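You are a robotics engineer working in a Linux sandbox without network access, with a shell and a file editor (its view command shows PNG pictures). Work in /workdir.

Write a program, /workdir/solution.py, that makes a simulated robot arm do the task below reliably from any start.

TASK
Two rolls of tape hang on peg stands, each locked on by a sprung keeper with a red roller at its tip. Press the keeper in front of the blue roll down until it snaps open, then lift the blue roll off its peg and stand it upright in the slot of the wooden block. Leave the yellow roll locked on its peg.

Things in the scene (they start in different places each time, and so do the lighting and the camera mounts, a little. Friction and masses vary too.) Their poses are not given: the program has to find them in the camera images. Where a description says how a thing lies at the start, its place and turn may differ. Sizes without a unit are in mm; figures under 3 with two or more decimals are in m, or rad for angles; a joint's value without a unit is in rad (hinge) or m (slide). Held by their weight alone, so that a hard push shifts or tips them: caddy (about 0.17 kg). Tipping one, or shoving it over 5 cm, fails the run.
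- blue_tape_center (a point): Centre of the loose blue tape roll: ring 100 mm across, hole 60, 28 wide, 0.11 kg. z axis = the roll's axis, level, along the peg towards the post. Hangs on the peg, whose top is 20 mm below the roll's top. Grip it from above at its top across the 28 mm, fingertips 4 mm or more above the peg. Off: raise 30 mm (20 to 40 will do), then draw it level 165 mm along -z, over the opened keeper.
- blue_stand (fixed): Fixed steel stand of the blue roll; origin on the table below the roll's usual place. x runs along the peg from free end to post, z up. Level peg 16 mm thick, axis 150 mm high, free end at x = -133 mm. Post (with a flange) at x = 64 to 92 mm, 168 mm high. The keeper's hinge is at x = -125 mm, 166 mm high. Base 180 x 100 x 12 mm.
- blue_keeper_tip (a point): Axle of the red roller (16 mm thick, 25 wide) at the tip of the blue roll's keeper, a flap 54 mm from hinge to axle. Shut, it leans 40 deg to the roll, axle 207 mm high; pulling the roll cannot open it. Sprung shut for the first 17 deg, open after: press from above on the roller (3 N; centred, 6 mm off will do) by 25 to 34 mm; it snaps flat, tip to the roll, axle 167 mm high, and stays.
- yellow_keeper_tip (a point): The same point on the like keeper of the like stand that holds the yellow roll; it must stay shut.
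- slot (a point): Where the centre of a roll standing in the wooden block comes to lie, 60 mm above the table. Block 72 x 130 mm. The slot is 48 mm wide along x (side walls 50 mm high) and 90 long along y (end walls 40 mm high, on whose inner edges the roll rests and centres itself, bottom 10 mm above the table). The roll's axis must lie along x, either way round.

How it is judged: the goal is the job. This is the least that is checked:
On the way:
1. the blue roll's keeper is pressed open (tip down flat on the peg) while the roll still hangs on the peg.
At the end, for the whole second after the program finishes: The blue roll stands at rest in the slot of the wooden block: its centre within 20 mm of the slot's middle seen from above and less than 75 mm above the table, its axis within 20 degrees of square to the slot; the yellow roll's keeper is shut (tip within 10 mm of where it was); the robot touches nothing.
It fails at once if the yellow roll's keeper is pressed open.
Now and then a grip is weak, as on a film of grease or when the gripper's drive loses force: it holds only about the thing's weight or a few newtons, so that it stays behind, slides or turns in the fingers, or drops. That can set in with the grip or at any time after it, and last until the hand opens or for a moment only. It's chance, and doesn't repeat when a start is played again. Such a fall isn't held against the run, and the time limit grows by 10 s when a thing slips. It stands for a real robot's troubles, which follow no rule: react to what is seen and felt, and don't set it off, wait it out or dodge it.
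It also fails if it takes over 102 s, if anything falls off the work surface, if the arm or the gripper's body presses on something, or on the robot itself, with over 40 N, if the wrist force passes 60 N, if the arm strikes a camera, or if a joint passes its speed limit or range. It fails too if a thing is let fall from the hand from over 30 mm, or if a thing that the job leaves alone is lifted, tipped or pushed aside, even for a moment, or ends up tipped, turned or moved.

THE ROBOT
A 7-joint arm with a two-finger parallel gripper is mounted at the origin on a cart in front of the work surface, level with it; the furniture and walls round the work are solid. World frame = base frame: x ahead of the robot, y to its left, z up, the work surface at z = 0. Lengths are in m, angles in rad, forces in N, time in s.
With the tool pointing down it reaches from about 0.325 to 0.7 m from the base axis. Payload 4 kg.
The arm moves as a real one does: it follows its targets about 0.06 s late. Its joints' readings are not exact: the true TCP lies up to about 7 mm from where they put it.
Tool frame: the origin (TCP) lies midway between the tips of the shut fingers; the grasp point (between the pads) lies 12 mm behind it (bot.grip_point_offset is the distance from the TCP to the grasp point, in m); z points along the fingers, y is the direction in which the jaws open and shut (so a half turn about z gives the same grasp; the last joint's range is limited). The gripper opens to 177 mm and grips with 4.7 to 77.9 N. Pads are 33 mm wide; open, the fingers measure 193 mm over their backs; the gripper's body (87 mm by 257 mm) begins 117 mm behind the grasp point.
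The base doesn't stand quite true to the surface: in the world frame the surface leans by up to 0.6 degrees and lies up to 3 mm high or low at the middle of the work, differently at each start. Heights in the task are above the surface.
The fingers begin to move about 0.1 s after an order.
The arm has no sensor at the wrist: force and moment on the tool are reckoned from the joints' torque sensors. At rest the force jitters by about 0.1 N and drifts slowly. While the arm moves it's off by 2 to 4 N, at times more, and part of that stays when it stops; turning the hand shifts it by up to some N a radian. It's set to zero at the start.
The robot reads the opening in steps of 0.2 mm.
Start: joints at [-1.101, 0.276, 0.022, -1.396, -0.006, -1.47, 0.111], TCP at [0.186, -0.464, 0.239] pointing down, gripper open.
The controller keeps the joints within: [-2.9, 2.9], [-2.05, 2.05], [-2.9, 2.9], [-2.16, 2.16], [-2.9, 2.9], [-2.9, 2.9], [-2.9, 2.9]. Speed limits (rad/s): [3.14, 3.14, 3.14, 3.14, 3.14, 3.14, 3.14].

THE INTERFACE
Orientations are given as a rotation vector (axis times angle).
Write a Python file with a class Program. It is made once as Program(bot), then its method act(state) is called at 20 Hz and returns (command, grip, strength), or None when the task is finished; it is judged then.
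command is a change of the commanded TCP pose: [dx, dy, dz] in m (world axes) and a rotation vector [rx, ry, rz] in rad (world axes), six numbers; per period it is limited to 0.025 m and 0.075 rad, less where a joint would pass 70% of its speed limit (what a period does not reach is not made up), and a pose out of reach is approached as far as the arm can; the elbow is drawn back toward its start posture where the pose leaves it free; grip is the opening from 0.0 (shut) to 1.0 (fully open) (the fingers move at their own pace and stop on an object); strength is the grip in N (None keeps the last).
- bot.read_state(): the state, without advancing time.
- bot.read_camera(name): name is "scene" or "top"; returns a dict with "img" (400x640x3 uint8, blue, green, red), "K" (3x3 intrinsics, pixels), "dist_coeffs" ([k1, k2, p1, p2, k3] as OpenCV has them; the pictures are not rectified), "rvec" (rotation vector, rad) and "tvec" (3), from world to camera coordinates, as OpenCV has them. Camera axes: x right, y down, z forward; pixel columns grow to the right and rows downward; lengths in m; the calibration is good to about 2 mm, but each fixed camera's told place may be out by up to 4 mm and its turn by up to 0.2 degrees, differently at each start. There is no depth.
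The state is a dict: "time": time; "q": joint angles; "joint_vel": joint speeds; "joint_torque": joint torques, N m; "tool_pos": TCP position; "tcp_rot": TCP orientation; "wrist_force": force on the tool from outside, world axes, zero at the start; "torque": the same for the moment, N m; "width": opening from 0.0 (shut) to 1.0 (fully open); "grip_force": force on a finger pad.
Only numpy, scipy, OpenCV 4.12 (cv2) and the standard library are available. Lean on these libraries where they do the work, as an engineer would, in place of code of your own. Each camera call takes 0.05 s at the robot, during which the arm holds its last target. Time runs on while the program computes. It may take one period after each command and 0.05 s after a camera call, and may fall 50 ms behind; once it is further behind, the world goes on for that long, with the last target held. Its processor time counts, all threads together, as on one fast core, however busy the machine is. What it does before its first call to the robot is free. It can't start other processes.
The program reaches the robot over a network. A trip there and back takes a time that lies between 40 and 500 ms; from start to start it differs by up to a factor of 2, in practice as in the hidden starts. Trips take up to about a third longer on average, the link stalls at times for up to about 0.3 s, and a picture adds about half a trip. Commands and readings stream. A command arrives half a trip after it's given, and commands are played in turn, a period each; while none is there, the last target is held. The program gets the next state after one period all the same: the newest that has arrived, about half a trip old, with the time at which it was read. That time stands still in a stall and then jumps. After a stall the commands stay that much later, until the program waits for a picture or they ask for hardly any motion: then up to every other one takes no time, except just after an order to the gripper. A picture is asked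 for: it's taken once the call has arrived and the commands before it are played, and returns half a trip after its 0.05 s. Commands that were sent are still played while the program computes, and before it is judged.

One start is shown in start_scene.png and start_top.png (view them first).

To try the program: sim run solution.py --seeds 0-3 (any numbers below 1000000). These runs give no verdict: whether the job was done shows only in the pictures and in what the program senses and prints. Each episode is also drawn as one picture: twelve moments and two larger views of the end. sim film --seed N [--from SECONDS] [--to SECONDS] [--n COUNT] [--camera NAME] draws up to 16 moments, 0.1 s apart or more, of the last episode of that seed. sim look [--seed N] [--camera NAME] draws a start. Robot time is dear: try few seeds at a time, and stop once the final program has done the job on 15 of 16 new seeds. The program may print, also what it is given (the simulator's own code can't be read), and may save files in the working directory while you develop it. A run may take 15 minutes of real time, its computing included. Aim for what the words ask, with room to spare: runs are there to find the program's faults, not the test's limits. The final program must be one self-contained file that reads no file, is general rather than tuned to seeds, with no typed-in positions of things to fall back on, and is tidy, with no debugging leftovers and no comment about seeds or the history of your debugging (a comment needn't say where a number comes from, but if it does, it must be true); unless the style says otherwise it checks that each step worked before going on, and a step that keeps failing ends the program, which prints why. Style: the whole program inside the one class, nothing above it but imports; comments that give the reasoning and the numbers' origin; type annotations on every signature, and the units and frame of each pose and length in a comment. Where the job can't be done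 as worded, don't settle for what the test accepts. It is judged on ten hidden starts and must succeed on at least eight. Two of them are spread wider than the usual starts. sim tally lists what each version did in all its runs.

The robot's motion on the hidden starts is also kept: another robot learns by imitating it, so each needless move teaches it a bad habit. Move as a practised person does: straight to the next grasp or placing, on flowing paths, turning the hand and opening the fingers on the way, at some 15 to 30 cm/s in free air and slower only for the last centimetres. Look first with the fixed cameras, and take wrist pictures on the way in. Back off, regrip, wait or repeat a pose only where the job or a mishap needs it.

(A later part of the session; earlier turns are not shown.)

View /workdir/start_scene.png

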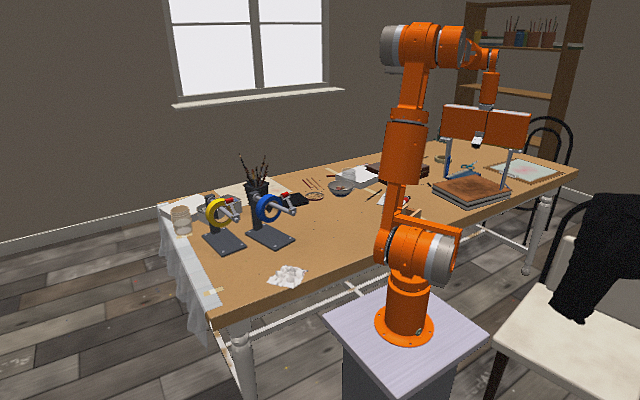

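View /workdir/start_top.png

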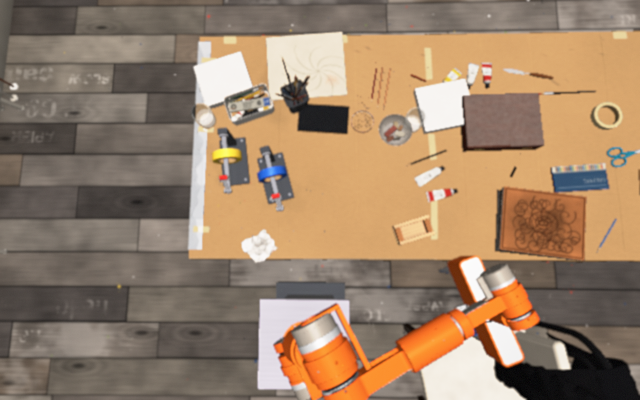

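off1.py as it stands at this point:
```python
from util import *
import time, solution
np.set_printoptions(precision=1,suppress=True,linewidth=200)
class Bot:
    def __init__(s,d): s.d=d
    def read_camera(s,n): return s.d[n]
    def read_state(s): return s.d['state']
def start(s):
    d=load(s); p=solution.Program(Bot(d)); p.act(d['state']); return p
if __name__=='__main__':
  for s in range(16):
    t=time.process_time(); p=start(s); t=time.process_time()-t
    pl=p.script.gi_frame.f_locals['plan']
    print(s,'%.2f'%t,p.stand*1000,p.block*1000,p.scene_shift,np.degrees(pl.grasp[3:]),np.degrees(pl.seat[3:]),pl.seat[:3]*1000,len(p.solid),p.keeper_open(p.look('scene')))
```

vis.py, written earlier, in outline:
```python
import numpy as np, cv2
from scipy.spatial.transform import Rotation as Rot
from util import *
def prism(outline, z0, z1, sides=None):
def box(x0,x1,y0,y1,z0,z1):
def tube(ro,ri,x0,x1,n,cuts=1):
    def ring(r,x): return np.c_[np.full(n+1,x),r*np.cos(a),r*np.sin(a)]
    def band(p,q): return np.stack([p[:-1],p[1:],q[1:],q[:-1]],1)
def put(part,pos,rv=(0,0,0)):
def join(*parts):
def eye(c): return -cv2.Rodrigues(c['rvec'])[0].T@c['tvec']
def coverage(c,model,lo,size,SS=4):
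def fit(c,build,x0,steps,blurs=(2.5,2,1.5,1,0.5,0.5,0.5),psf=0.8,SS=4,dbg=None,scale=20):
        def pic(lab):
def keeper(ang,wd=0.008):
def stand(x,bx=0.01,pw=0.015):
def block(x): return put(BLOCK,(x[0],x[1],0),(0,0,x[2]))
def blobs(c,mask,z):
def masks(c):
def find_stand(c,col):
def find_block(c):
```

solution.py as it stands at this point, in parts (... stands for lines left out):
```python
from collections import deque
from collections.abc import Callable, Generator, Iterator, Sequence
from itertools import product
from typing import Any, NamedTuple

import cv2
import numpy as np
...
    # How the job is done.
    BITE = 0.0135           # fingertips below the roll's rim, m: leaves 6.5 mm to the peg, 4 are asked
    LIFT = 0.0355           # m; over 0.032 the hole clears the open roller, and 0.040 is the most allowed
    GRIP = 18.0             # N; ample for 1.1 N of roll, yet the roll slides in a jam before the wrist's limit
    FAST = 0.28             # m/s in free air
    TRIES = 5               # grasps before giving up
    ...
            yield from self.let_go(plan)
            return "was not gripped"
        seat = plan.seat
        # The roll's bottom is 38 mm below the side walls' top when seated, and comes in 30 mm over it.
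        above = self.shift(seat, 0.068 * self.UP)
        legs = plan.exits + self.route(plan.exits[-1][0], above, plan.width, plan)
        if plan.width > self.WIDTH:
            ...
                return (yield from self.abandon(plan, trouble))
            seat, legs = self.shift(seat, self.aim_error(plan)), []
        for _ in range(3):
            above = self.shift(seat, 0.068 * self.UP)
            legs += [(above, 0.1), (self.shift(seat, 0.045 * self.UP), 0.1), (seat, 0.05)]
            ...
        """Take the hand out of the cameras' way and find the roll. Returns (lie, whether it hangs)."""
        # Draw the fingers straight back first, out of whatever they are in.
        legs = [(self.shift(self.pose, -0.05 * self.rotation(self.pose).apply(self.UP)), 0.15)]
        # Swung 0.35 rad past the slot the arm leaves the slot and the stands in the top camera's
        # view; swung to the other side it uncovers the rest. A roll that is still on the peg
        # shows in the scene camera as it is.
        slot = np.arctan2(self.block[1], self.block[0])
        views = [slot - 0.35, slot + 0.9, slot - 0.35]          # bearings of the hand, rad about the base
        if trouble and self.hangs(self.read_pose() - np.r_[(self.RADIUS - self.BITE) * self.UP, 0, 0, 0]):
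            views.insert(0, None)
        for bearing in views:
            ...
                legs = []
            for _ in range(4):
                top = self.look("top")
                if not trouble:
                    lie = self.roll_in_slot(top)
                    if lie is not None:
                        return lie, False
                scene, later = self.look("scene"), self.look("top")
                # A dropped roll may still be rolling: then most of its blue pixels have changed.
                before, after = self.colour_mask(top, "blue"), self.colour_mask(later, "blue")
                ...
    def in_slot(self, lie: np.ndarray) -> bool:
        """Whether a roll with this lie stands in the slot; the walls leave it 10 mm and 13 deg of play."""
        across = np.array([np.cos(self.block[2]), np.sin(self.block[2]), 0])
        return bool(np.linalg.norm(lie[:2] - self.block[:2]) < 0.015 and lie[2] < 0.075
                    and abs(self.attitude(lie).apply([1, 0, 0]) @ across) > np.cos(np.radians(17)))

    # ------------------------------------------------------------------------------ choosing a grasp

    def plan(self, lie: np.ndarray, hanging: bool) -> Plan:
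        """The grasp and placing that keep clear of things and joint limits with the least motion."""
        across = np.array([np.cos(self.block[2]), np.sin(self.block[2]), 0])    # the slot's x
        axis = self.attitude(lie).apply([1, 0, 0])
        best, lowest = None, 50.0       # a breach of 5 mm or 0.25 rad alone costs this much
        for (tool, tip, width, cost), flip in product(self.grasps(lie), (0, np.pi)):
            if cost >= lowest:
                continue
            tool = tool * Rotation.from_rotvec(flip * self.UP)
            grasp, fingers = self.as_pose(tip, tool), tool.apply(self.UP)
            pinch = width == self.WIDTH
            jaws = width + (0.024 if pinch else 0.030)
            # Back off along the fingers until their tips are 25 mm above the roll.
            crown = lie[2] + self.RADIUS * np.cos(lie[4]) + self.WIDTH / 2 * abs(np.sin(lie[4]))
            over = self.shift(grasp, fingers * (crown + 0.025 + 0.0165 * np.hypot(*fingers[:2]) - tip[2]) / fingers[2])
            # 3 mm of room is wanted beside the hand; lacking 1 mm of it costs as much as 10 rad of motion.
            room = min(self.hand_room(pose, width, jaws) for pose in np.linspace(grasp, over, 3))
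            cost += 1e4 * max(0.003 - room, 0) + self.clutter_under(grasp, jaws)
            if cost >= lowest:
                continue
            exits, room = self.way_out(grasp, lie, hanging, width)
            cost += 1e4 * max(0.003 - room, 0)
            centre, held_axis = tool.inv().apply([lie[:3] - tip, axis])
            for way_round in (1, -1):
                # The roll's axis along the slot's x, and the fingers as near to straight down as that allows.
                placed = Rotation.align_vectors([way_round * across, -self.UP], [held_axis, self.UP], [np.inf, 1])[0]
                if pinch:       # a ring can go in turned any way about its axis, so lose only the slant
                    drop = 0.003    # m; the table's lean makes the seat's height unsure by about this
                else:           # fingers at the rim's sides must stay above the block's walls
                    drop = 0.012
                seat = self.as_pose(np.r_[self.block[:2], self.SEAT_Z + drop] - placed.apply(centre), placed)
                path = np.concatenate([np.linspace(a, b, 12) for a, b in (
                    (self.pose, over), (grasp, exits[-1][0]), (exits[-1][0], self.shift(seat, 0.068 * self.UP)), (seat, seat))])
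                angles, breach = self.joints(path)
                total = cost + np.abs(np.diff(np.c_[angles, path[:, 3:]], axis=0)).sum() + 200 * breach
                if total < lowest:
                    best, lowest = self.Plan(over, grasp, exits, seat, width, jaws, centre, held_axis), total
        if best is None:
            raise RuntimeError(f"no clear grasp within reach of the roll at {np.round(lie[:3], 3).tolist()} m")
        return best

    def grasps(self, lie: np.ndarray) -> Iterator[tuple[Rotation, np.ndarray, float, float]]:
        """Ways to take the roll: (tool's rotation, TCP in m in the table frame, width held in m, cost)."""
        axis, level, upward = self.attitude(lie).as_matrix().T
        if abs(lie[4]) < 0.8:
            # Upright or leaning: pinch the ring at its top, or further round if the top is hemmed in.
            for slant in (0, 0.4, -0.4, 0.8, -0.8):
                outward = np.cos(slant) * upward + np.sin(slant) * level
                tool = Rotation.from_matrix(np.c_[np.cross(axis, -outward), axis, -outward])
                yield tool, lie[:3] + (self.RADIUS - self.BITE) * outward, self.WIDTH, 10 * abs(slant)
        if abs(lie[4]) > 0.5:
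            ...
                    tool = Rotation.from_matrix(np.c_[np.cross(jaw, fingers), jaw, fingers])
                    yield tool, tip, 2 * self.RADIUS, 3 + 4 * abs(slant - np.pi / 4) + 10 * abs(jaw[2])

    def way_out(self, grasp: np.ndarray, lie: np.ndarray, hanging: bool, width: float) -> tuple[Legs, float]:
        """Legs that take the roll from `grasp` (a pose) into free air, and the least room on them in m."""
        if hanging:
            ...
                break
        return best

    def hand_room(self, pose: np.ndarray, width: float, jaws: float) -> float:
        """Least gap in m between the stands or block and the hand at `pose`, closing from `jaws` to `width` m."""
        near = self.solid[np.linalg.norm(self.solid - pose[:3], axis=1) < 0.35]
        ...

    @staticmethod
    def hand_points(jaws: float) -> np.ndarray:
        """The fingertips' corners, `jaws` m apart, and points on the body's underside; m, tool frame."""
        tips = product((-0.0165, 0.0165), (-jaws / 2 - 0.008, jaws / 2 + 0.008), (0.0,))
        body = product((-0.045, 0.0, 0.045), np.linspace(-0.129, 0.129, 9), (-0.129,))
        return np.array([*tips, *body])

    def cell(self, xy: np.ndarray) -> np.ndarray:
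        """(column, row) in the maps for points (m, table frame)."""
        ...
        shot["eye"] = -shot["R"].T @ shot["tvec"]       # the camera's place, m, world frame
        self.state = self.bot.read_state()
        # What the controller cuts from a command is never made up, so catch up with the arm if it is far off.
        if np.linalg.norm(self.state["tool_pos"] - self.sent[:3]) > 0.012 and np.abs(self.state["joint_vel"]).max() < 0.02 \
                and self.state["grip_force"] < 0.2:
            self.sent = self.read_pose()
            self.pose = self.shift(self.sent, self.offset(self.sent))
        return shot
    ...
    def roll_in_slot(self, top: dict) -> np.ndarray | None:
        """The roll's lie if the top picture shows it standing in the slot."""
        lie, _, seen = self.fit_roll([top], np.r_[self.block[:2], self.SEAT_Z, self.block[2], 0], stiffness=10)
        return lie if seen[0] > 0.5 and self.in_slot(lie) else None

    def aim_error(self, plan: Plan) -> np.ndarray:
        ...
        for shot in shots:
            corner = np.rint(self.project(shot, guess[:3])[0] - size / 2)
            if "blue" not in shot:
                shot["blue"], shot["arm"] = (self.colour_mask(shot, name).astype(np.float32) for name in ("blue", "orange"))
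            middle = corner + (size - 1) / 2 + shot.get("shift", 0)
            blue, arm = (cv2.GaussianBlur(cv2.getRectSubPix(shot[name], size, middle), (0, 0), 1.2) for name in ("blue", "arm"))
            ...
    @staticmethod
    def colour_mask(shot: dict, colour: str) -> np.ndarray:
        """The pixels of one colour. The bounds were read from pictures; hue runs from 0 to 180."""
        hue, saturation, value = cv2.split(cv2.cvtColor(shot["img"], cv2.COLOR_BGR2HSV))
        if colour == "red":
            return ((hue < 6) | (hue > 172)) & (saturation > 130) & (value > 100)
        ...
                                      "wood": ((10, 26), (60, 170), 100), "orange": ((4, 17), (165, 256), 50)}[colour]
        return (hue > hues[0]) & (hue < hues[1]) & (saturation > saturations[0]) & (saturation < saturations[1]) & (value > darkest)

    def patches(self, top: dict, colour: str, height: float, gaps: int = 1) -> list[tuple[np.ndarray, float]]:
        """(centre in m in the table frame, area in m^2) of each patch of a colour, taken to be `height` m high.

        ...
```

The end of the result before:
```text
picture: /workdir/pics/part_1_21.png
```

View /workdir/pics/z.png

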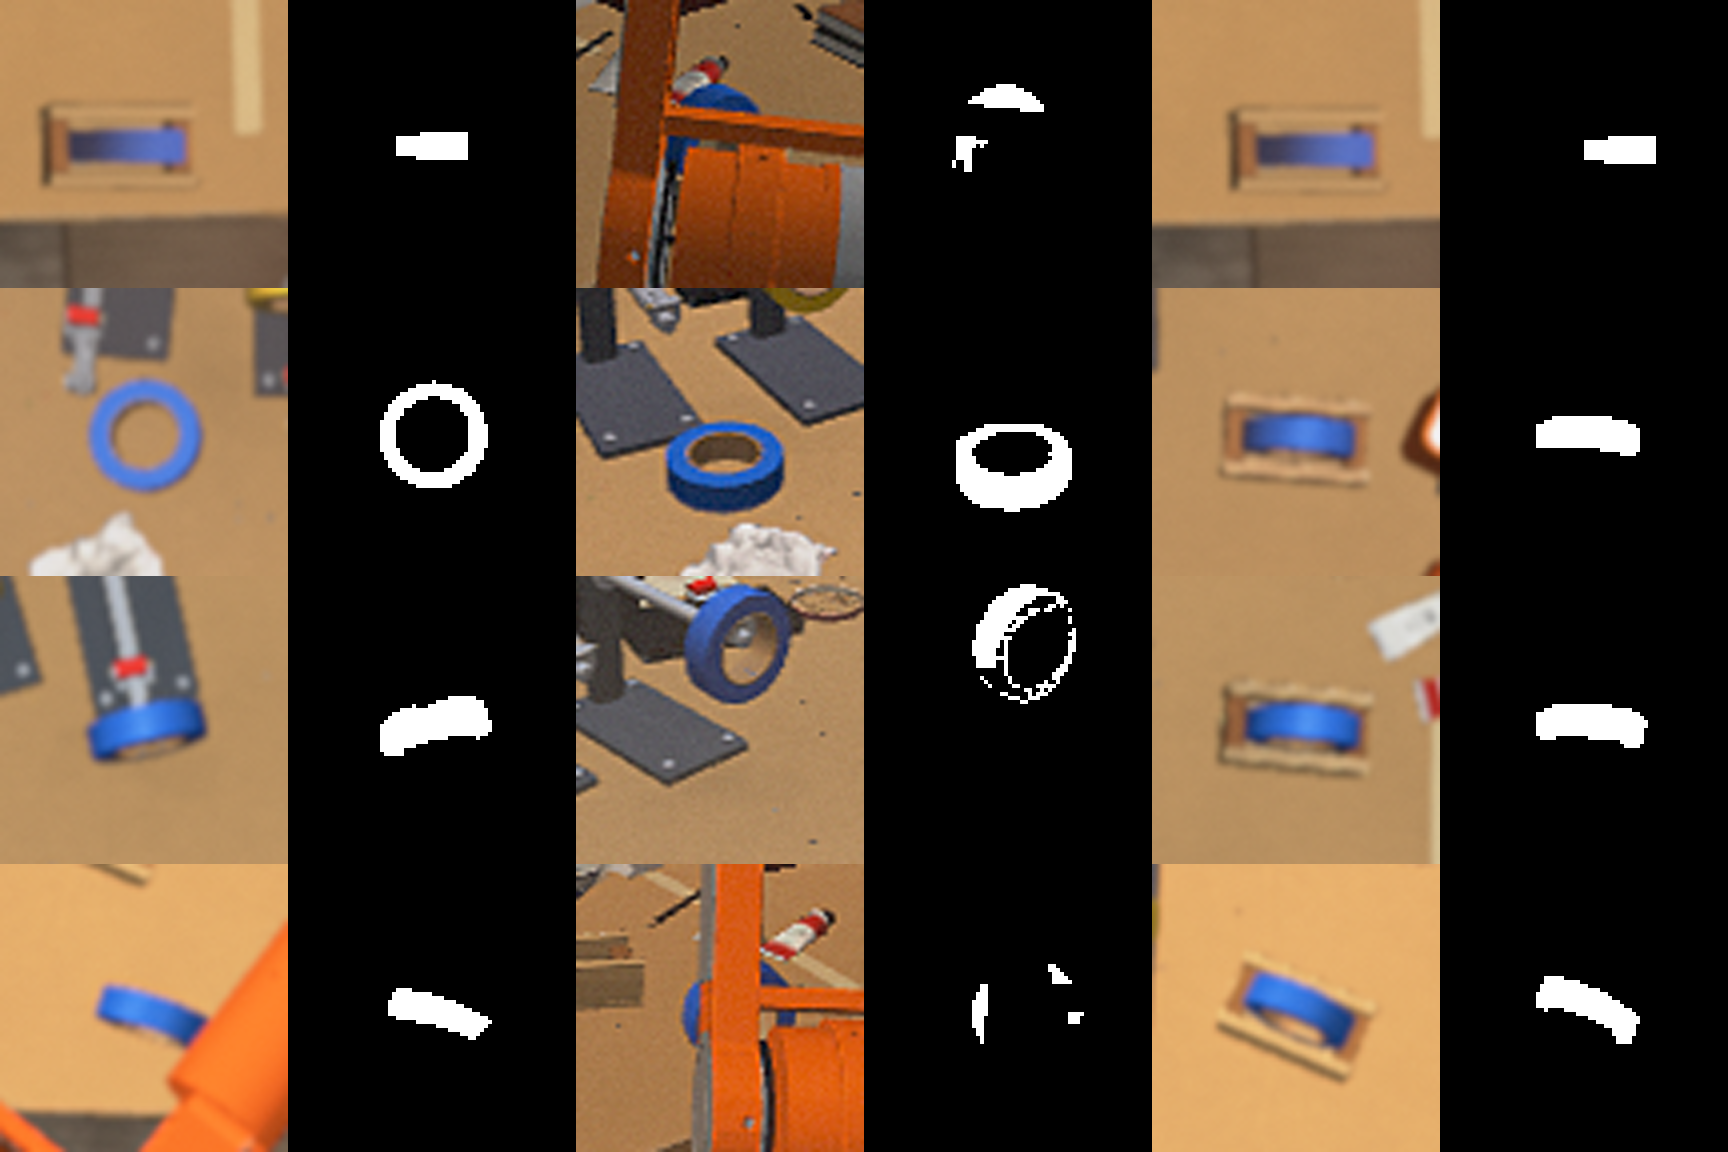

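```bash
cd /workdir; cat > col.py <<'E'
from off1 import *
from vis import sheet
import glob
D=[]
def m2(im,t):
    b,g,r=cv2.split(im.astype(np.float32)); return (b-np.maximum(r,0.85*g)>t*b+6)&(b>g)
L=[]
for s in (20,22,17,10,16,21,2,23):
    r=pickle.load(open(f'data/r{s}.pkl','rb')); p=solution.Program(None); p.stand=r['stand']
    for k,P in ((0,p.on_stand(0,.09)),(1,p.on_stand(0,.1)),(3,p.on_stand(0,.13)),(-1,np.r_[r['block'][:2],.05])):
        sh=r['shots'][k][1]; uv=proj(sh,P)[0]; im=crop(sh['img'],uv,36,1); a=crop(p.colour_mask(sh,'blue').astype(np.uint8),uv,36,1)>0
        v=np.zeros_like(im); v[m2(im,.12)]=(0,0,255); v[m2(im,.2)]=(0,255,0); v[a]=255; D+= [im,v]
sheet(D,'pics/z.png',2.8,8)
E
python3 col.py
```

View /workdir/pics/z.png

View /workdir/pics/part_1_21.png

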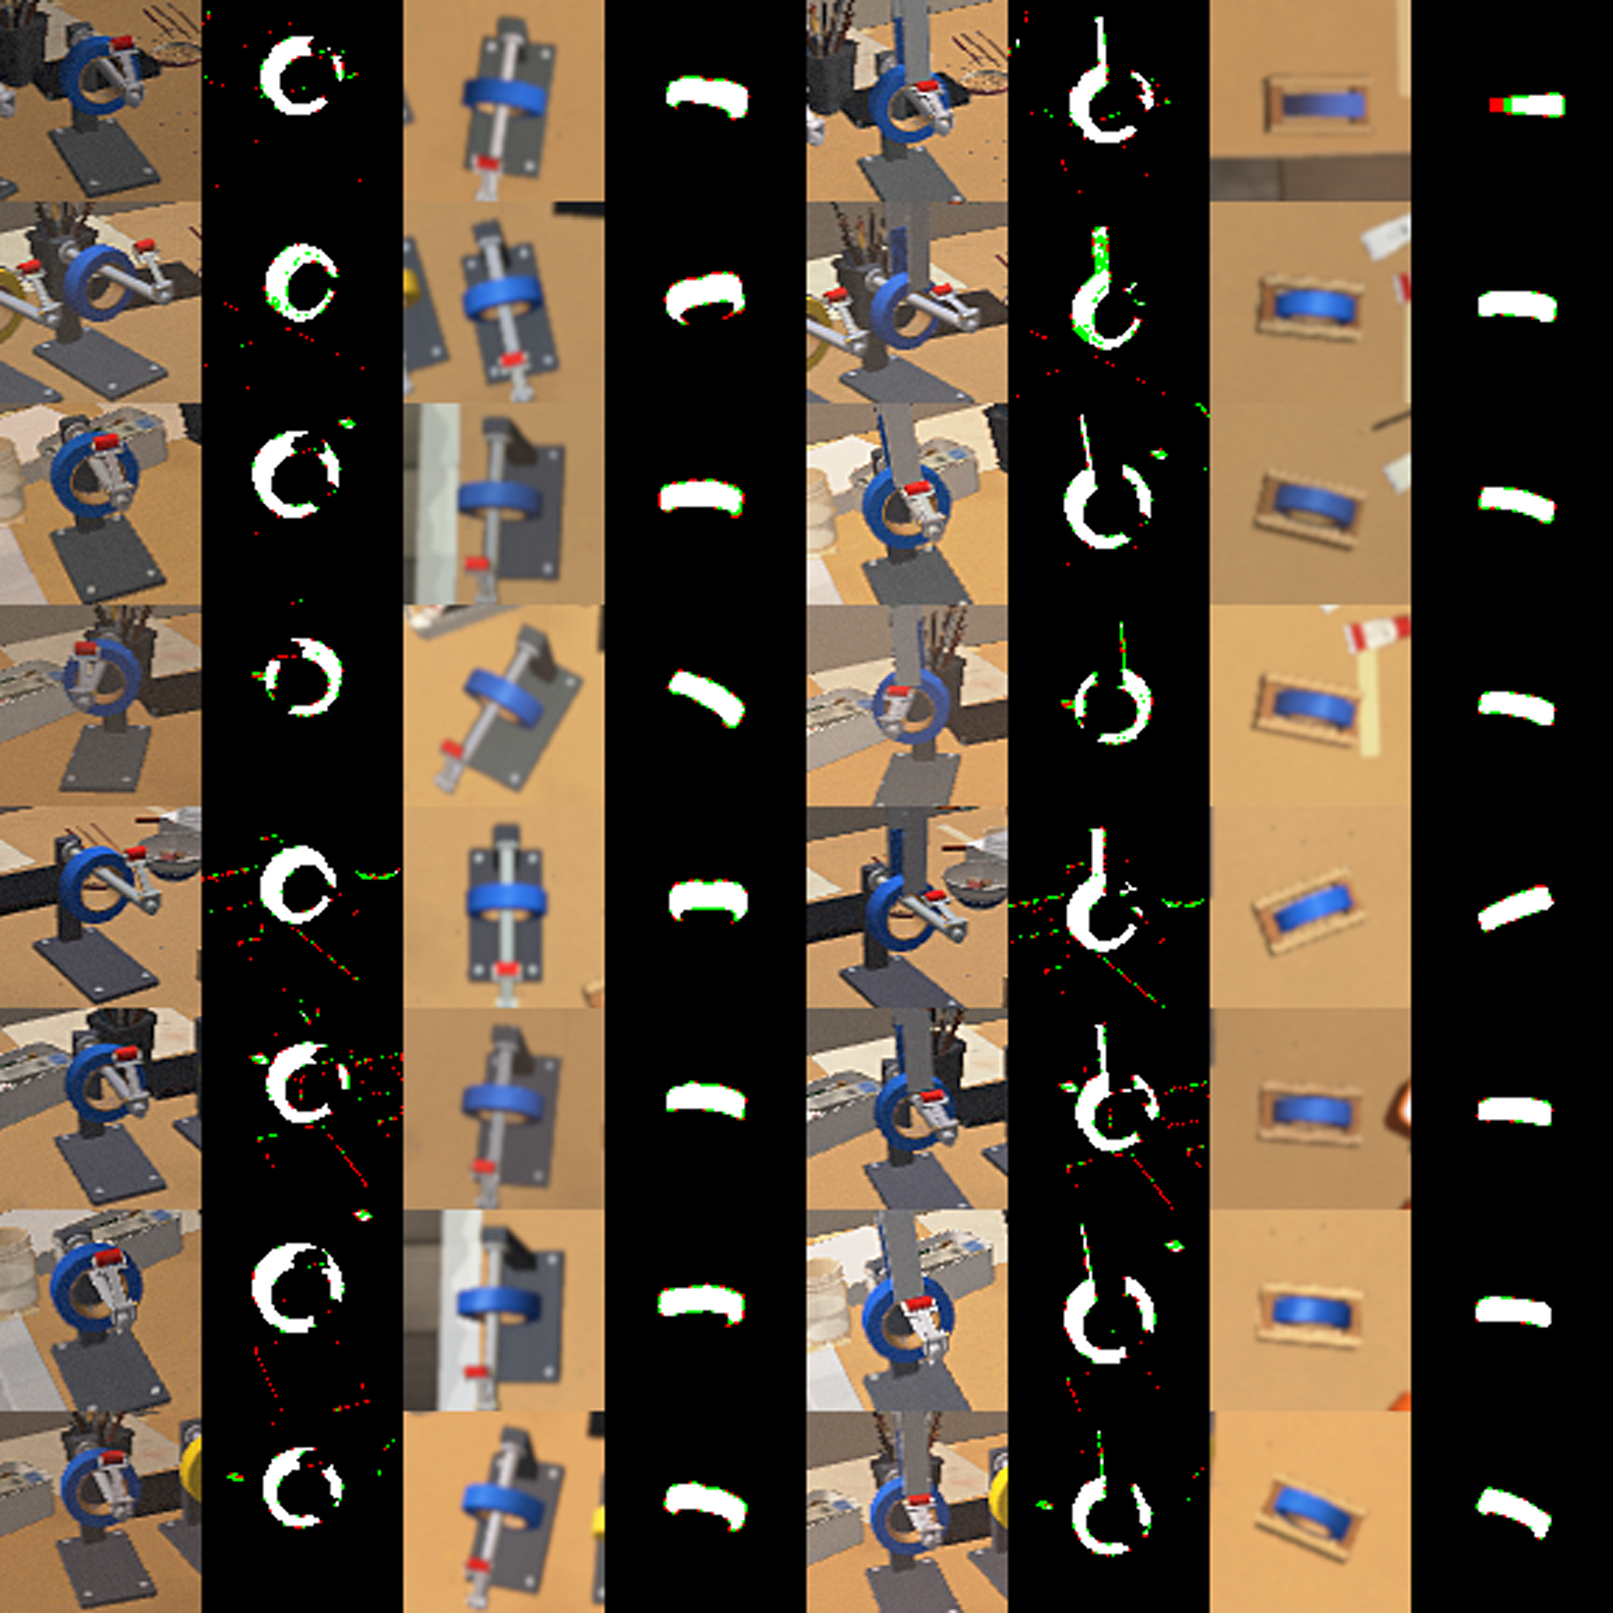

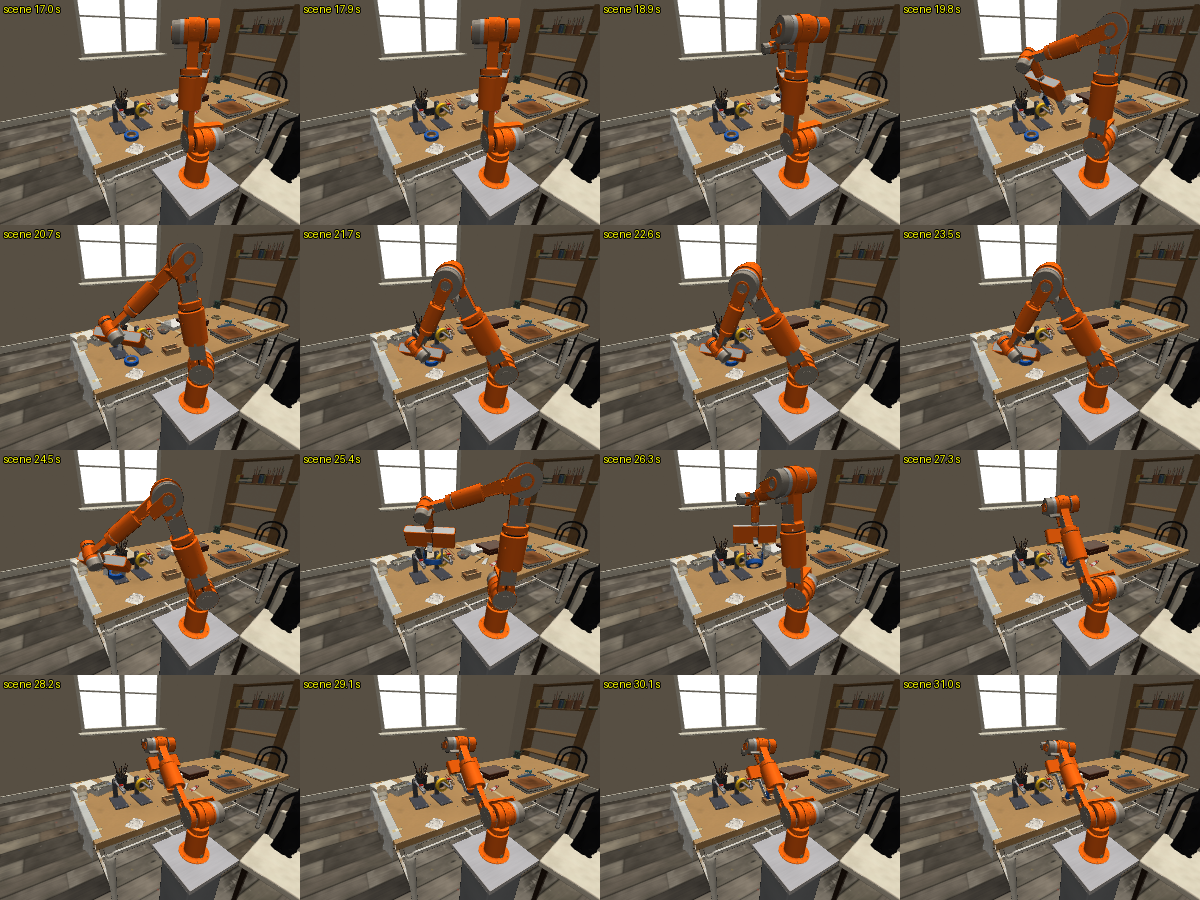

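```bash
cd /workdir; python3 - <<'E'
s=open('solution.py').read()
def rep(a,b):
    global s
    assert s.count(a)==1,(s.count(a),a); s=s.replace(a,b)
def sub(a,b,new):
    global s
    i=s.index(a); j=s.index(b,i); s=s[:i]+new+s[j:]
sub("    def plan(self","    def grasps(",'''    def plan(self, lie: np.ndarray, hanging: bool) -> Plan:
        """The grasp and placing that keep clear of things and joint limits with the least motion."""
        across = np.array([np.cos(self.block[2]), np.sin(self.block[2]), 0])    # the slot's x
        axis = self.attitude(lie).apply([1, 0, 0])
        crown = lie[2] + self.RADIUS * np.cos(lie[4]) + self.WIDTH / 2 * abs(np.sin(lie[4]))    # the roll's top, m
        options = []
        for (tool, tip, width, cost), flip, way_round in product(self.grasps(lie), (0, np.pi), (1, -1)):
            tool = tool * Rotation.from_rotvec(flip * self.UP)
            grasp, fingers = self.as_pose(tip, tool), tool.apply(self.UP)
            # Back off along the fingers until the lowest corner of their tips is 25 mm above the roll.
            over = self.shift(grasp, fingers * (crown + 0.025 + 0.0165 * np.hypot(*fingers[:2]) - tip[2]) / fingers[2])
            # The roll's axis along the slot's x, and the fingers as near to straight down as that allows.
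            centre, held_axis = tool.inv().apply([lie[:3] - tip, axis])
            placed = Rotation.align_vectors([way_round * across, -self.UP], [held_axis, self.UP], [np.inf, 1])[0]
            # Spare opening, and the roll's height over its seat at letting go, m. The table's lean makes that
            # unsure by about 3 mm; fingers at the rim's sides need 12 mm to stay above the block's walls.
            spare, drop = (0.024, 0.003) if width == self.WIDTH else (0.030, 0.012)
            seat = self.as_pose(np.r_[self.block[:2], self.SEAT_Z + drop] - placed.apply(centre), placed)
            option = self.Plan(over, grasp, self.ways_out(grasp, lie, hanging)[0], seat, width, width + spare, centre, held_axis)
            options.append((cost + self.effort(option), option))
        # Room is slow to work out, so go from the easiest option on until none can beat the best. Each
        # mm that is lacking of 3 mm costs like 10 rad of motion, and an option over 60 is refused.
        best, lowest = None, 60.0
        for cost, option in sorted(options, key=itemgetter(0)):
            if cost >= lowest:
                break
            poses = [*np.linspace(option.grasp, option.over, 3), option.seat, self.shift(option.seat, self.ENTRY * self.UP)]
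            room = min(self.hand_room(pose, option.width, option.jaws) for pose in poses)
            cost += 1e4 * max(0.003 - room, 0) + sum(self.clutter_under(pose, option.jaws) for pose in (option.grasp, option.seat))
            for exits in self.ways_out(option.grasp, lie, hanging):
                variant = option._replace(exits=exits)
                total = cost + 0.5 * (len(exits) - 1)
                if total < lowest and not hanging:
                    total += self.effort(variant) - self.effort(option)
                    total += 1e4 * max(0.005 - self.exit_room(variant, lie), 0) if total < lowest else 0
                if total < lowest:
                    best, lowest = variant, total
        if best is None:
            raise RuntimeError(f"no clear grasp within reach of the roll at {np.round(lie[:3], 3).tolist()} m")
        return best

    def effort(self, plan: Plan) -> float:
        """The turning of joints and hand that a plan takes, in rad, plus 200 for each rad beyond a safe range."""
        stops = [self.pose, plan.over, plan.grasp, plan.exits[-1][0], self.shift(plan.seat, self.ENTRY * self.UP), plan.seat]
        path = np.linspace(stops[:-1], stops[1:], 12, axis=1).reshape(-1, 6)
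        angles, breach = self.joints(path)
        return float(np.abs(np.diff(np.c_[angles, path[:, 3:]], axis=0)).sum() + 200 * breach)

''')
sub("    def way_out(","    def hand_room(",'''    def ways_out(self, grasp: np.ndarray, lie: np.ndarray, hanging: bool) -> list[Legs]:
        """Paths that may take the roll from `grasp` (a pose) into free air, the plainest first."""
        if hanging:
            lifted = self.shift(grasp, (self.HANG_Z + self.LIFT - lie[2]) * self.UP)
            # 0.165 m is what the task asks; 7 mm more make up for the rounded corner into the carry.
            off = self.shift(lifted, np.r_[self.on_stand(-0.172, 0)[:2] - lie[:2], 0])
            return [[(lifted, 0.09), (off, 0.18)]]
        # Straight up, or just over a stand's 12 mm base and sideways from under its peg.
        raised = self.shift(grasp, 0.018 * self.UP)
        return [[(self.shift(grasp, 0.07 * self.UP), 0.12)]] + [
            [(raised, 0.08), (self.shift(raised, 0.11 * np.array([np.cos(heading), np.sin(heading), 0])), 0.12)]
            for heading in np.arange(8) * np.pi / 4]

    def exit_room(self, plan: Plan, lie: np.ndarray) -> float:
        """Least gap in m to hand or roll on the way out and 0.12 m on upward, as the carry may begin with a climb."""
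        first, last = (plan.exits[i][0][:3] - plan.grasp[:3] for i in (0, -1))
        shifts = np.r_[np.linspace(first / 2, last, 4), np.linspace(last + 0.04 * self.UP, last + 0.12 * self.UP, 3)]
        return min(min(self.hand_room(self.shift(plan.grasp, by), plan.width, plan.width), self.roll_room(lie + np.r_[by, 0, 0]))
                   for by in shifts)

''')
rep("from itertools import product\n","from itertools import product\nfrom operator import itemgetter\n")
rep('''    GRIP = 18.0 ''','''    ENTRY = 0.068           # m over its seat, the roll's bottom is 30 mm over the slot's side walls
    GRIP = 18.0 ''')
rep('''        # The roll's bottom is 38 mm below the side walls' top when seated, and comes in 30 mm over it.
''','')
s=s.replace("self.shift(seat, 0.068 * self.UP)","self.shift(seat, self.ENTRY * self.UP)")
rep('''        body = product((-0.045, 0.0, 0.045), np.linspace(-0.129, 0.129, 9), (-0.129,))
        return np.array([*tips, *body])''','''        body = product((-0.045, 0.0, 0.045), np.linspace(-0.129, 0.129, 9), (-0.129,))
        back = product((-0.03, 0.03), np.linspace(-0.129, 0.129, 7), (-0.19, -0.245))
        return np.array([*tips, *body, *back])''')
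rep("and points on the body's underside;","and points on the gripper's body;")
sub('''        hue, saturation, value = cv2.split''',"    def patches(",'''        if colour in ("blue", "bluish"):
            # Haze washes the roll's dark side out to nearly grey; the steel's blue is under a tenth above its red.
            blue, green, red = cv2.split(shot["img"].astype(np.float32))
            mask = blue - np.maximum(red, 0.85 * green) > (0.22 if colour == "blue" else 0.12) * blue + 6
            return cv2.medianBlur((mask & (blue > green)).astype(np.uint8), 3) > 0
        hue, saturation, value = cv2.split(cv2.cvtColor(shot["img"], cv2.COLOR_BGR2HSV))
        if colour == "red":
            return ((hue < 6) | (hue > 172)) & (saturation > 130) & (value > 100)
        hues, saturations, darkest = {"yellow": ((22, 35), (120, 256), 110), "wood": ((10, 26), (60, 170), 100),
                                      "orange": ((4, 17), (165, 256), 50)}[colour]
        return (hue > hues[0]) & (hue < hues[1]) & (saturation > saturations[0]) & (saturation < saturations[1]) & (value > darkest)

''')
rep('for name in ("blue", "orange"))','for name in ("bluish", "orange"))')
rep('''        # Swung 0.35 rad past the slot the arm leaves the slot and the stands in the top camera's
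        # view; swung to the other side it uncovers the rest. A roll that is still on the peg
        # shows in the scene camera as it is.
        slot = np.arctan2(self.block[1], self.block[0])
        views = [slot - 0.35, slot + 0.9, slot - 0.35]          # bearings of the hand, rad about the base
''','''        # Swung 0.35 rad past the slot, the arm leaves it and the stands in the top camera's view. A
        # dropped roll runs on that way, so go further then, at most back to where the arm started.
        # Swung to the other side the arm uncovers the rest. A roll that is still on the peg shows in
        # the scene camera without any swing.
        slot, home = (np.arctan2(place[1], place[0]) for place in (self.block, self.HOME))
        past = max(slot - 0.6, min(home, slot - 0.35))
        views = [past if trouble else slot - 0.35, slot + 0.9, past]    # bearings of the hand, rad about the base
''')
rep('''                if not trouble:
                    lie = self.roll_in_slot(top)
                    if lie is not None:
                        return lie, False
''','''                lie = None if bearing is None else self.roll_in_slot(top)
                if lie is not None:
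                    return lie, False
''')
rep("np.linalg.norm(lie[:2] - self.block[:2]) < 0.015 and","np.linalg.norm(lie[:2] - self.block[:2]) < 0.017 and")
rep("return lie if seen[0] > 0.5 and self.in_slot(lie)","return lie if seen[0] > 0.45 and self.in_slot(lie)")
sub("        if np.linalg.norm(self.state[\"tool_pos\"] - self.sent[:3]) > 0.012","            self.sent = self.read_pose()",'''        free = np.abs(self.state["joint_vel"]).max() < 0.02 and np.linalg.norm(self.state["wrist_force"]) < 8
        turn = (self.rotation(self.sent).inv() * Rotation.from_rotvec(self.state["tcp_rot"])).magnitude()
        if free and (np.linalg.norm(self.state["tool_pos"] - self.sent[:3]) > 0.012 or turn > 0.05):
''')
open('solution.py','w').write(s)
E
mkdir -p looks; for s in $(seq 100 147); do f=$(sim look --seed $s --camera top | cut -d' ' -f2); mv $f looks/$s.png; done
cat > off4.py <<'E'
from off1 import *
from vis import sheet
import glob
d=load(0); D=[]
for f in sorted(glob.glob('looks/*.png')):
    p=solution.Program(None); sh=dict(d['top']); sh['img']=cv2.imread(f); sh['R']=cv2.Rodrigues(sh['rvec'])[0]; sh['eye']=-sh['R'].T@sh['tvec']; out=[f[6:9]]
    im=sh['img'].copy()
    for col in('blue','yellow'):
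        try:
            g=p.find_stand(sh,col); x=p.fit(sh,p.stand_model,g,(.0015,.0015,.015,.0015),(2,1.5,1,.5,.5)); x2=p.fit(sh,p.stand_model,x,(.0015,.0015,.015,.0015),(.5,.5,.5))
            a=min((np.linalg.norm(q[:2]-g[:2]),ar) for q,ar in p.patches(sh,col,.145))[1]; p.stand=x; t=min((np.linalg.norm(q[:2]-p.on_stand(-.09,0)[:2]),ar) for q,ar in p.patches(sh,'red',.21))[1]
            out+=[col[0],'%.0f %.1f'%(a*1e4,t*1e4),(x-g)*1000,np.abs((x2-x)*[1e3,1e3,170,1e3]).max().round(1)]
            cv2.polylines(im,[proj(sh,[p.on_stand(-.133,.15),p.on_stand(.08,.15)]).round().astype(np.int32)],False,(0,255,0) if col=='blue' else (0,0,255))
        except RuntimeError as e: out+=[e]
    g=p.find_block(sh); b=p.fit(sh,p.block_model,g,(.0015,.0015,.025),(2,1.5,1,1,.5,.5,.5,.5)); b2=p.fit(sh,p.block_model,b,(.0015,.0015,.025),(.5,.5,.5)); out+=[b*1000,(b-g)*1000,(b2-b)*1000]
    cv2.polylines(im,[proj(sh,p.put(p.box(-.036,.036,-.065,.065,0,.05),(*b[:2],0),(0,0,b[2]))[0][0]).round().astype(np.int32)],True,(255,0,0))
    print(*out); D.append(im[105:275,185:450])
sheet(D,'pics/z.png',1,7)
E
export OMP_NUM_THREADS=1 OPENBLAS_NUM_THREADS=1; python3 off4.py
```

View /workdir/pics/z.png

```text
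100 b 26 2.8 [-2.9  4.  17.7  1.8] 0.1 y 24 3.2 [ -3.4  -0.  -22.6  -2.5] 0.0 [ 390.1 -228.2  394.4] [   2.1   -4.2 -129.2] [ 0.1  0.1 -0.4]
101 b 30 2.8 [ -4.2   1.4 -27.2   0.5] 0.1 y 21 2.9 [-3.6  1.9 12.3 -3.7] 0.1 [ 508.4 -244.6  -17.1] [ -3.6  -4.6 -17.1] [-0.  -0.  -1.8]
102 b 26 2.5 [ 4.9  3.5 54.7 -6.9] 0.1 y 25 2.8 [ 4.9 -1.9  4.9 -9.8] 0.1 [ 392.5 -290.4  372.1] [  0.5  -2.4 110.3] [ 0.   0.  -0.3]
103 b 29 3.1 [-4.3 -0.6 -2.8  0.7] 0.1 y 27 3.3 [-3.5  0.1 11.9 -0.6] 0.1 [ 451.2 -317.2 -240.3] [-4.8 -1.2 21.5] [-0.  -0.   0.1]
104 b 31 2.6 [ 0.3  4.7 78.9 -3.7] 0.0 y 29 3.0 [ 1.5  1.2 47.3 -4.4] 0.1 [ 557.  -174.2   63.8] [ 5.  -2.2 63.8] [ 0.   0.1 -0.1]
105 b 31 3.4 [-0.4  3.3 58.6 -4.3] 0.0 y 28 3.3 [-0.2 -0.3 -5.1 -4.3] 0.0 [ 481.3 -353.3  222.3] [  5.3  -5.3 -39.5] [-0. -0. -0.]
106 b 33 2.9 [ -3.8  -1.1 -32.6   1.1] 0.0 y 31 3.1 [-2.8  3.9 40.2  1.9] 0.1 [ 375.  -205.9 -373.9] [  3.   -1.9 149.7] [-0.1 -0.3 -1. ]
107 b 32 3.1 [-5.5  2.2 89.5  2. ] 0.1 y 27 3.0 [-3.7 -2.9 -7.6  1.1] 0.2 [ 389.7 -340.4 -143.3] [  1.7  -4.4 118.5] [-0. -0. -0.]
108 b 31 3.3 [-1.9  2.8 54.3 -1.7] 0.0 y 28 3.3 [-0.8 -1.6 -6.2 -3.5] 0.1 [ 503.9 -261.6 -359.8] [ -0.1   2.4 -98. ] [-0.  -0.   0.9]
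109 b 32 3.0 [ -3.8   0.9 -11.4  -0.2] 0.0 y 29 3.4 [-2.6  3.1 33.9 -0.6] 0.0 [ 414.1 -345.5   41. ] [ 2.1 -5.5 41. ] [ 0.1 -1.2 -1.5]
110 b 30 3.2 [ -3.5  -0.8 -13.3  -0.7] 0.2 y 10 2.9 [ -0.7  -7.7 -77.2  -3. ] 3.5 [ 445.8 -202.5  248.7] [ -2.2  -2.5 -13.1] [-0.  -0.  -0.6]
111 b 30 3.1 [ 2.8  4.  89.4 -5.2] 0.2 y 8 3.4 [ 0.4  3.8 67.3 -7.2] 0.3 [ 432.1 -385.6  324.2] [ 0.1 -5.6 62.4] [ 0.2 -0.1 -1.3]
112 b 30 3.4 [ 0.2  4.2 76.8 -0.8] 0.2 y 21 3.5 [ -2.7  -5.7 -47.1  -2.6] 0.2 [ 397.9 -203.9 -286.1] [  1.9   0.1 -24.3] [ 0.   0.  -0.2]
113 b 28 2.9 [ 1.9  3.8 23.1 -5.4] 0.2 y 27 3.3 [  2.4   1.6 -16.1  -7.2] 0.2 [ 432.2 -268.2  262.9] [ 0.2 -4.2  1.1] [-0.  -0.   0.2]
114 b 32 2.8 [ 0.7 -0.5 -8.9 -4.4] 0.2 y 31 2.9 [-0.6  0.2 32.7 -3.2] 0.1 [ 422.8 -339.2   12.9] [-1.2 -3.2 12.9] [ 0.   0.  -0.1]
115 b 31 3.3 [ -1.5  -3.1 -35.2  -2. ] 0.0 y 20 2.9 [ -1.4  -8.2 -71.5  -4.9] 0.1 [ 431.4 -299.9 -214.6] [ 3.4 -3.9 47.2] [ 0.  -0.  -0.2]
116 b 30 2.9 [ 0.9  3.8 40.8 -5.1] 0.1 y 22 3.0 [  0.6   1.4 -16.1  -6.4] 0.2 [ 391.  -365.6  189.7] [  3.   -5.6 -72.1] [0.  0.  0.9]
117 b 28 2.6 [ 5.1  5.6 91.4 -4.6] 0.0 y 24 2.7 [ 4.9  1.5 51.3 -7.6] 0.1 [ 382.3 -213.7  324.1] [ 2.3  2.3 62.3] [-0.2 -0.5  3.3]
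118 b 29 3.4 [-2.4  2.6 28.1 -1.2] 0.1 y 18 3.2 [ -1.6  -4.8 -60.9  -4.9] 0.0 [ 521.4 -296.2  383.5] [  1.4  -4.2 121.7] [-0.1 -0.   0.4]
119 b 31 3.2 [-2.4  4.7 57.1 -0.4] 0.1 y 25 3.1 [-2.3  0.1 -0.4 -2.3] 0.2 [ 492.6 -323.5   64. ] [-3.4 -3.5 64. ] [0.  0.  0.3]
120 b 32 3.2 [ 2.5  5.2 53.5 -7.1] 0.0 y 23 3.4 [ 1.8  1.9  6.8 -7.9] 0.1 [ 565.4 -264.8 -276.9] [  1.4  -0.8 -15.1] [-0.  -0.   0.1]
121 b 29 2.9 [-3.1  2.5 11.4 -2. ] 0.1 y 25 3.0 [-4.8  3.9  3.4  2.6] 0.2 [ 502.2 -284.2  149.2] [   2.2   -4.2 -112.6] [-0.  -0.  -0.7]
122 b 29 2.9 [ 1.2  3.6 35.3 -4.7] 0.2 y 21 3.1 [ -1.3  -2.8 -40.1  -5. ] 0.1 [ 488.3 -329.7  119.8] [  0.3  -5.7 119.8] [-0.  -0.   0.7]
123 b 31 3.4 [ 0.4  2.6 30.3 -4.7] 0.0 y 30 3.2 [-0.3  0.6  3.3 -3.5] 0.1 [ 408.1 -357.6 -223.3] [ 0.1 -1.6 38.5] [-0.  -0.1  0.1]
124 b 29 2.9 [ -3.7  -5.5 -20.8   1.9] 0.2 y 27 2.9 [-4.6  0.3 43.3 -0.4] 0.5 [ 451.4 -373.1  379. ] [ -0.6  -5.1 117.2] [-0.1 -0.   1.4]
125 b 28 3.1 [ 2.7  0.1 36.4 -8.2] 0.1 y 24 2.8 [  5.5  -3.6  -9.9 -11.1] 0.1 [ 459.  -195.9 -212.1] [ 3.   0.1 49.7] [-0.  -0.   0.1]
126 b 32 3.3 [ 2.2  5.2 52.4 -6.6] 0.1 y 15 2.9 [  3.9  -4.5 -84.  -10.2] 0.2 [ 455.4 -196.3 -124.1] [  3.4  -4.3 137.7] [-0.  -0.  -0.3]
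127 b 31 2.9 [ 4.2  5.8 78.4 -8.4] 0.1 y 18 2.8 [ 2.6  2.  22.7 -9.4] 0.2 [ 612.8 -250.7 -320.1] [  0.8   1.3 -58.3] [-0.1  0.1 -0.5]
128 b 29 3.0 [  2.4   0.2 -18.9  -6. ] 0.1 y 27 2.7 [ 2.3  2.4 36.  -6.1] 0.1 [ 419.9 -323.3  422.1] [   3.9   -3.3 -101.5] [ 0.   0.1 -1. ]
129 b 30 2.9 [-0.6  3.1  1.5 -3.3] 0.1 y 11 3.3 [-0.3  3.7 26.  -9.1] 0.1 [ 541.  -235.1 -118.4] [  1.   -3.1 143.4] [ 0.  -0.  -0.5]
130 b 30 2.9 [ 0.7  4.  21.8 -3.3] 0.1 y 31 3.1 [ 1.2  3.7 44.5 -5.5] 0.0 [ 429.  -132.9 -341.7] [  1.   -0.9 -79.9] [ 0.   0.  -0.2]
131 b 30 3.1 [-2.7  4.7 58.7 -1. ] 0.3 y 23 3.4 [-1.4 -0.2 -1.  -4.2] 0.1 [ 501.4 -224.1 -208.5] [-2.6 -0.1 53.3] [0.  0.  0.1]
132 b 31 3.2 [  4.    2.8 -25.4  -7.9] 0.1 y 30 3.1 [ 2.9  5.7 33.6 -8.7] 0.1 [ 442.  -294.3  184. ] [ -2.   -6.3 -77.8] [-0.   0.   0.7]
133 b 29 2.8 [-1.7  6.4 68.3 -1.8] 0.2 y 18 2.9 [ -3.3  12.3 122.5  -4.8] 0.1 [ 382.2 -281.1  349.8] [ 2.2 -5.1 88. ] [ 0.1  0.  -1. ]
134 b 33 3.3 [-0.4  3.3 76.  -3. ] 0.1 y 19 3.2 [  0.1  -4.2 -15.1  -6. ] 0.0 [ 427.6 -380.  -182.3] [-0.4 -4.  79.5] [-0.  -0.  -0.1]
135 b 25 3.3 [ 0.2 -1.  -1.6 -5.1] 0.2 y 14 3.3 [  -3.9  -13.1 -160.7   -5.9] 0.1 [1016.9   95.9  213.9] [ 20.9  -0.1 213.9] [  4.7 -11.3 140.3]
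136 b 28 3.1 [ 1.4  4.3 55.7 -2.6] 0.1 y 26 2.9 [ 2.5 -0.2  1.5 -8.1] 0.0 [ 413.1 -327.1  341.5] [ 5.1 -3.1 79.7] [-0.2  0.   6.4]
137 b 30 2.7 [ 0.6  4.3 57.2 -3.2] 0.1 y 24 2.9 [  0.1  -4.  -37.5  -5.6] 0.1 [ 423.6 -173.1  254.4] [-0.4 -1.1 -7.4] [-0.   0.  -0.8]
138 b 26 3.0 [-1.8  2.  21.4 -3.3] 0.0 y 10 2.9 [-2.4  1.6 -1.9 -5.6] 0.2 [ 483.5 -240.   -84.1] [ -4.5  -4.  -84.1] [ 0.   0.  -0.1]
139 b 30 2.9 [-0.8  2.7 52.6 -1.8] 0.1 y 25 2.8 [ -1.1  -1.6 -15.1  -3.4] 0.0 [ 473.1 -201.6 -398.3] [  5.1  -5.6 125.3] [ 0.   0.1 -0.5]
140 b 32 3.2 [ 0.3  4.5 60.6 -5.3] 0.1 y 25 3.3 [ 2.   1.  -3.2 -6.2] 0.1 [ 492.4 -199.8  211.5] [  0.4  -3.8 -50.3] [-0.  -0.1  0.5]
141 b 29 2.9 [-2.7  6.2 64.9  1.6] 1.2 y 13 2.8 [  -5.1   -7.4 -103.2   -2.6] 0.1 [ 359.4 -186.9  -90.2] [ -0.6  -2.9 -90.2] [-0.  -0.1 -0.1]
142 b 29 3.0 [-2.7  2.2 12.5 -2.7] 0.1 y 23 3.0 [-2.8 -0.2  4.7  0. ] 0.2 [ 404.6 -261.7  209.1] [  4.6  -1.7 -52.7] [ 0.  -0.   1.1]
143 b 27 2.9 [ 2.1  1.8 30.4 -7.5] 0.6 y 15 2.7 [  3.   -5.1 -38.  -10.6] 0.0 [ 401.3 -281.7   70.9] [ 5.3 -5.7 70.9] [-0.  -0.  -0.4]
144 b 27 2.9 [ 1.1  1.6  1.8 -5.4] 0.1 y 18 2.7 [  3.5  -4.8 -69.4 -10.3] 0.1 [ 450.4 -249.9  202.7] [  2.4  -1.9 -59.1] [ 0.   0.  -0.6]
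145 b 31 2.7 [ 1.6  7.9 57.7 -3. ] 0.2 y 26 2.9 [  1.1   1.7 -28.7  -6.1] 0.3 [ 411.3 -295.3  102.7] [ -0.7  -3.3 102.7] [-0.   0.   0.2]
146 b 25 3.1 [-0.1  5.5 45.1 -1.7] 0.0 y 14 3.0 [ -0.5  13.6 119.1  -9.2] 0.1 [ 482.7 -336.7  -23. ] [  2.7  -4.7 -23. ] [-0.   0.1 -1.4]
147 b 30 3.2 [-1.4  4.5 24.7 -1.9] 0.1 y 25 2.9 [-0.4  4.3 37.3 -3.2] 0.1 [ 418.6 -262.3  178.3] [  2.6  -2.3 -83.5] [-0.  -0.1 -0.1]
```

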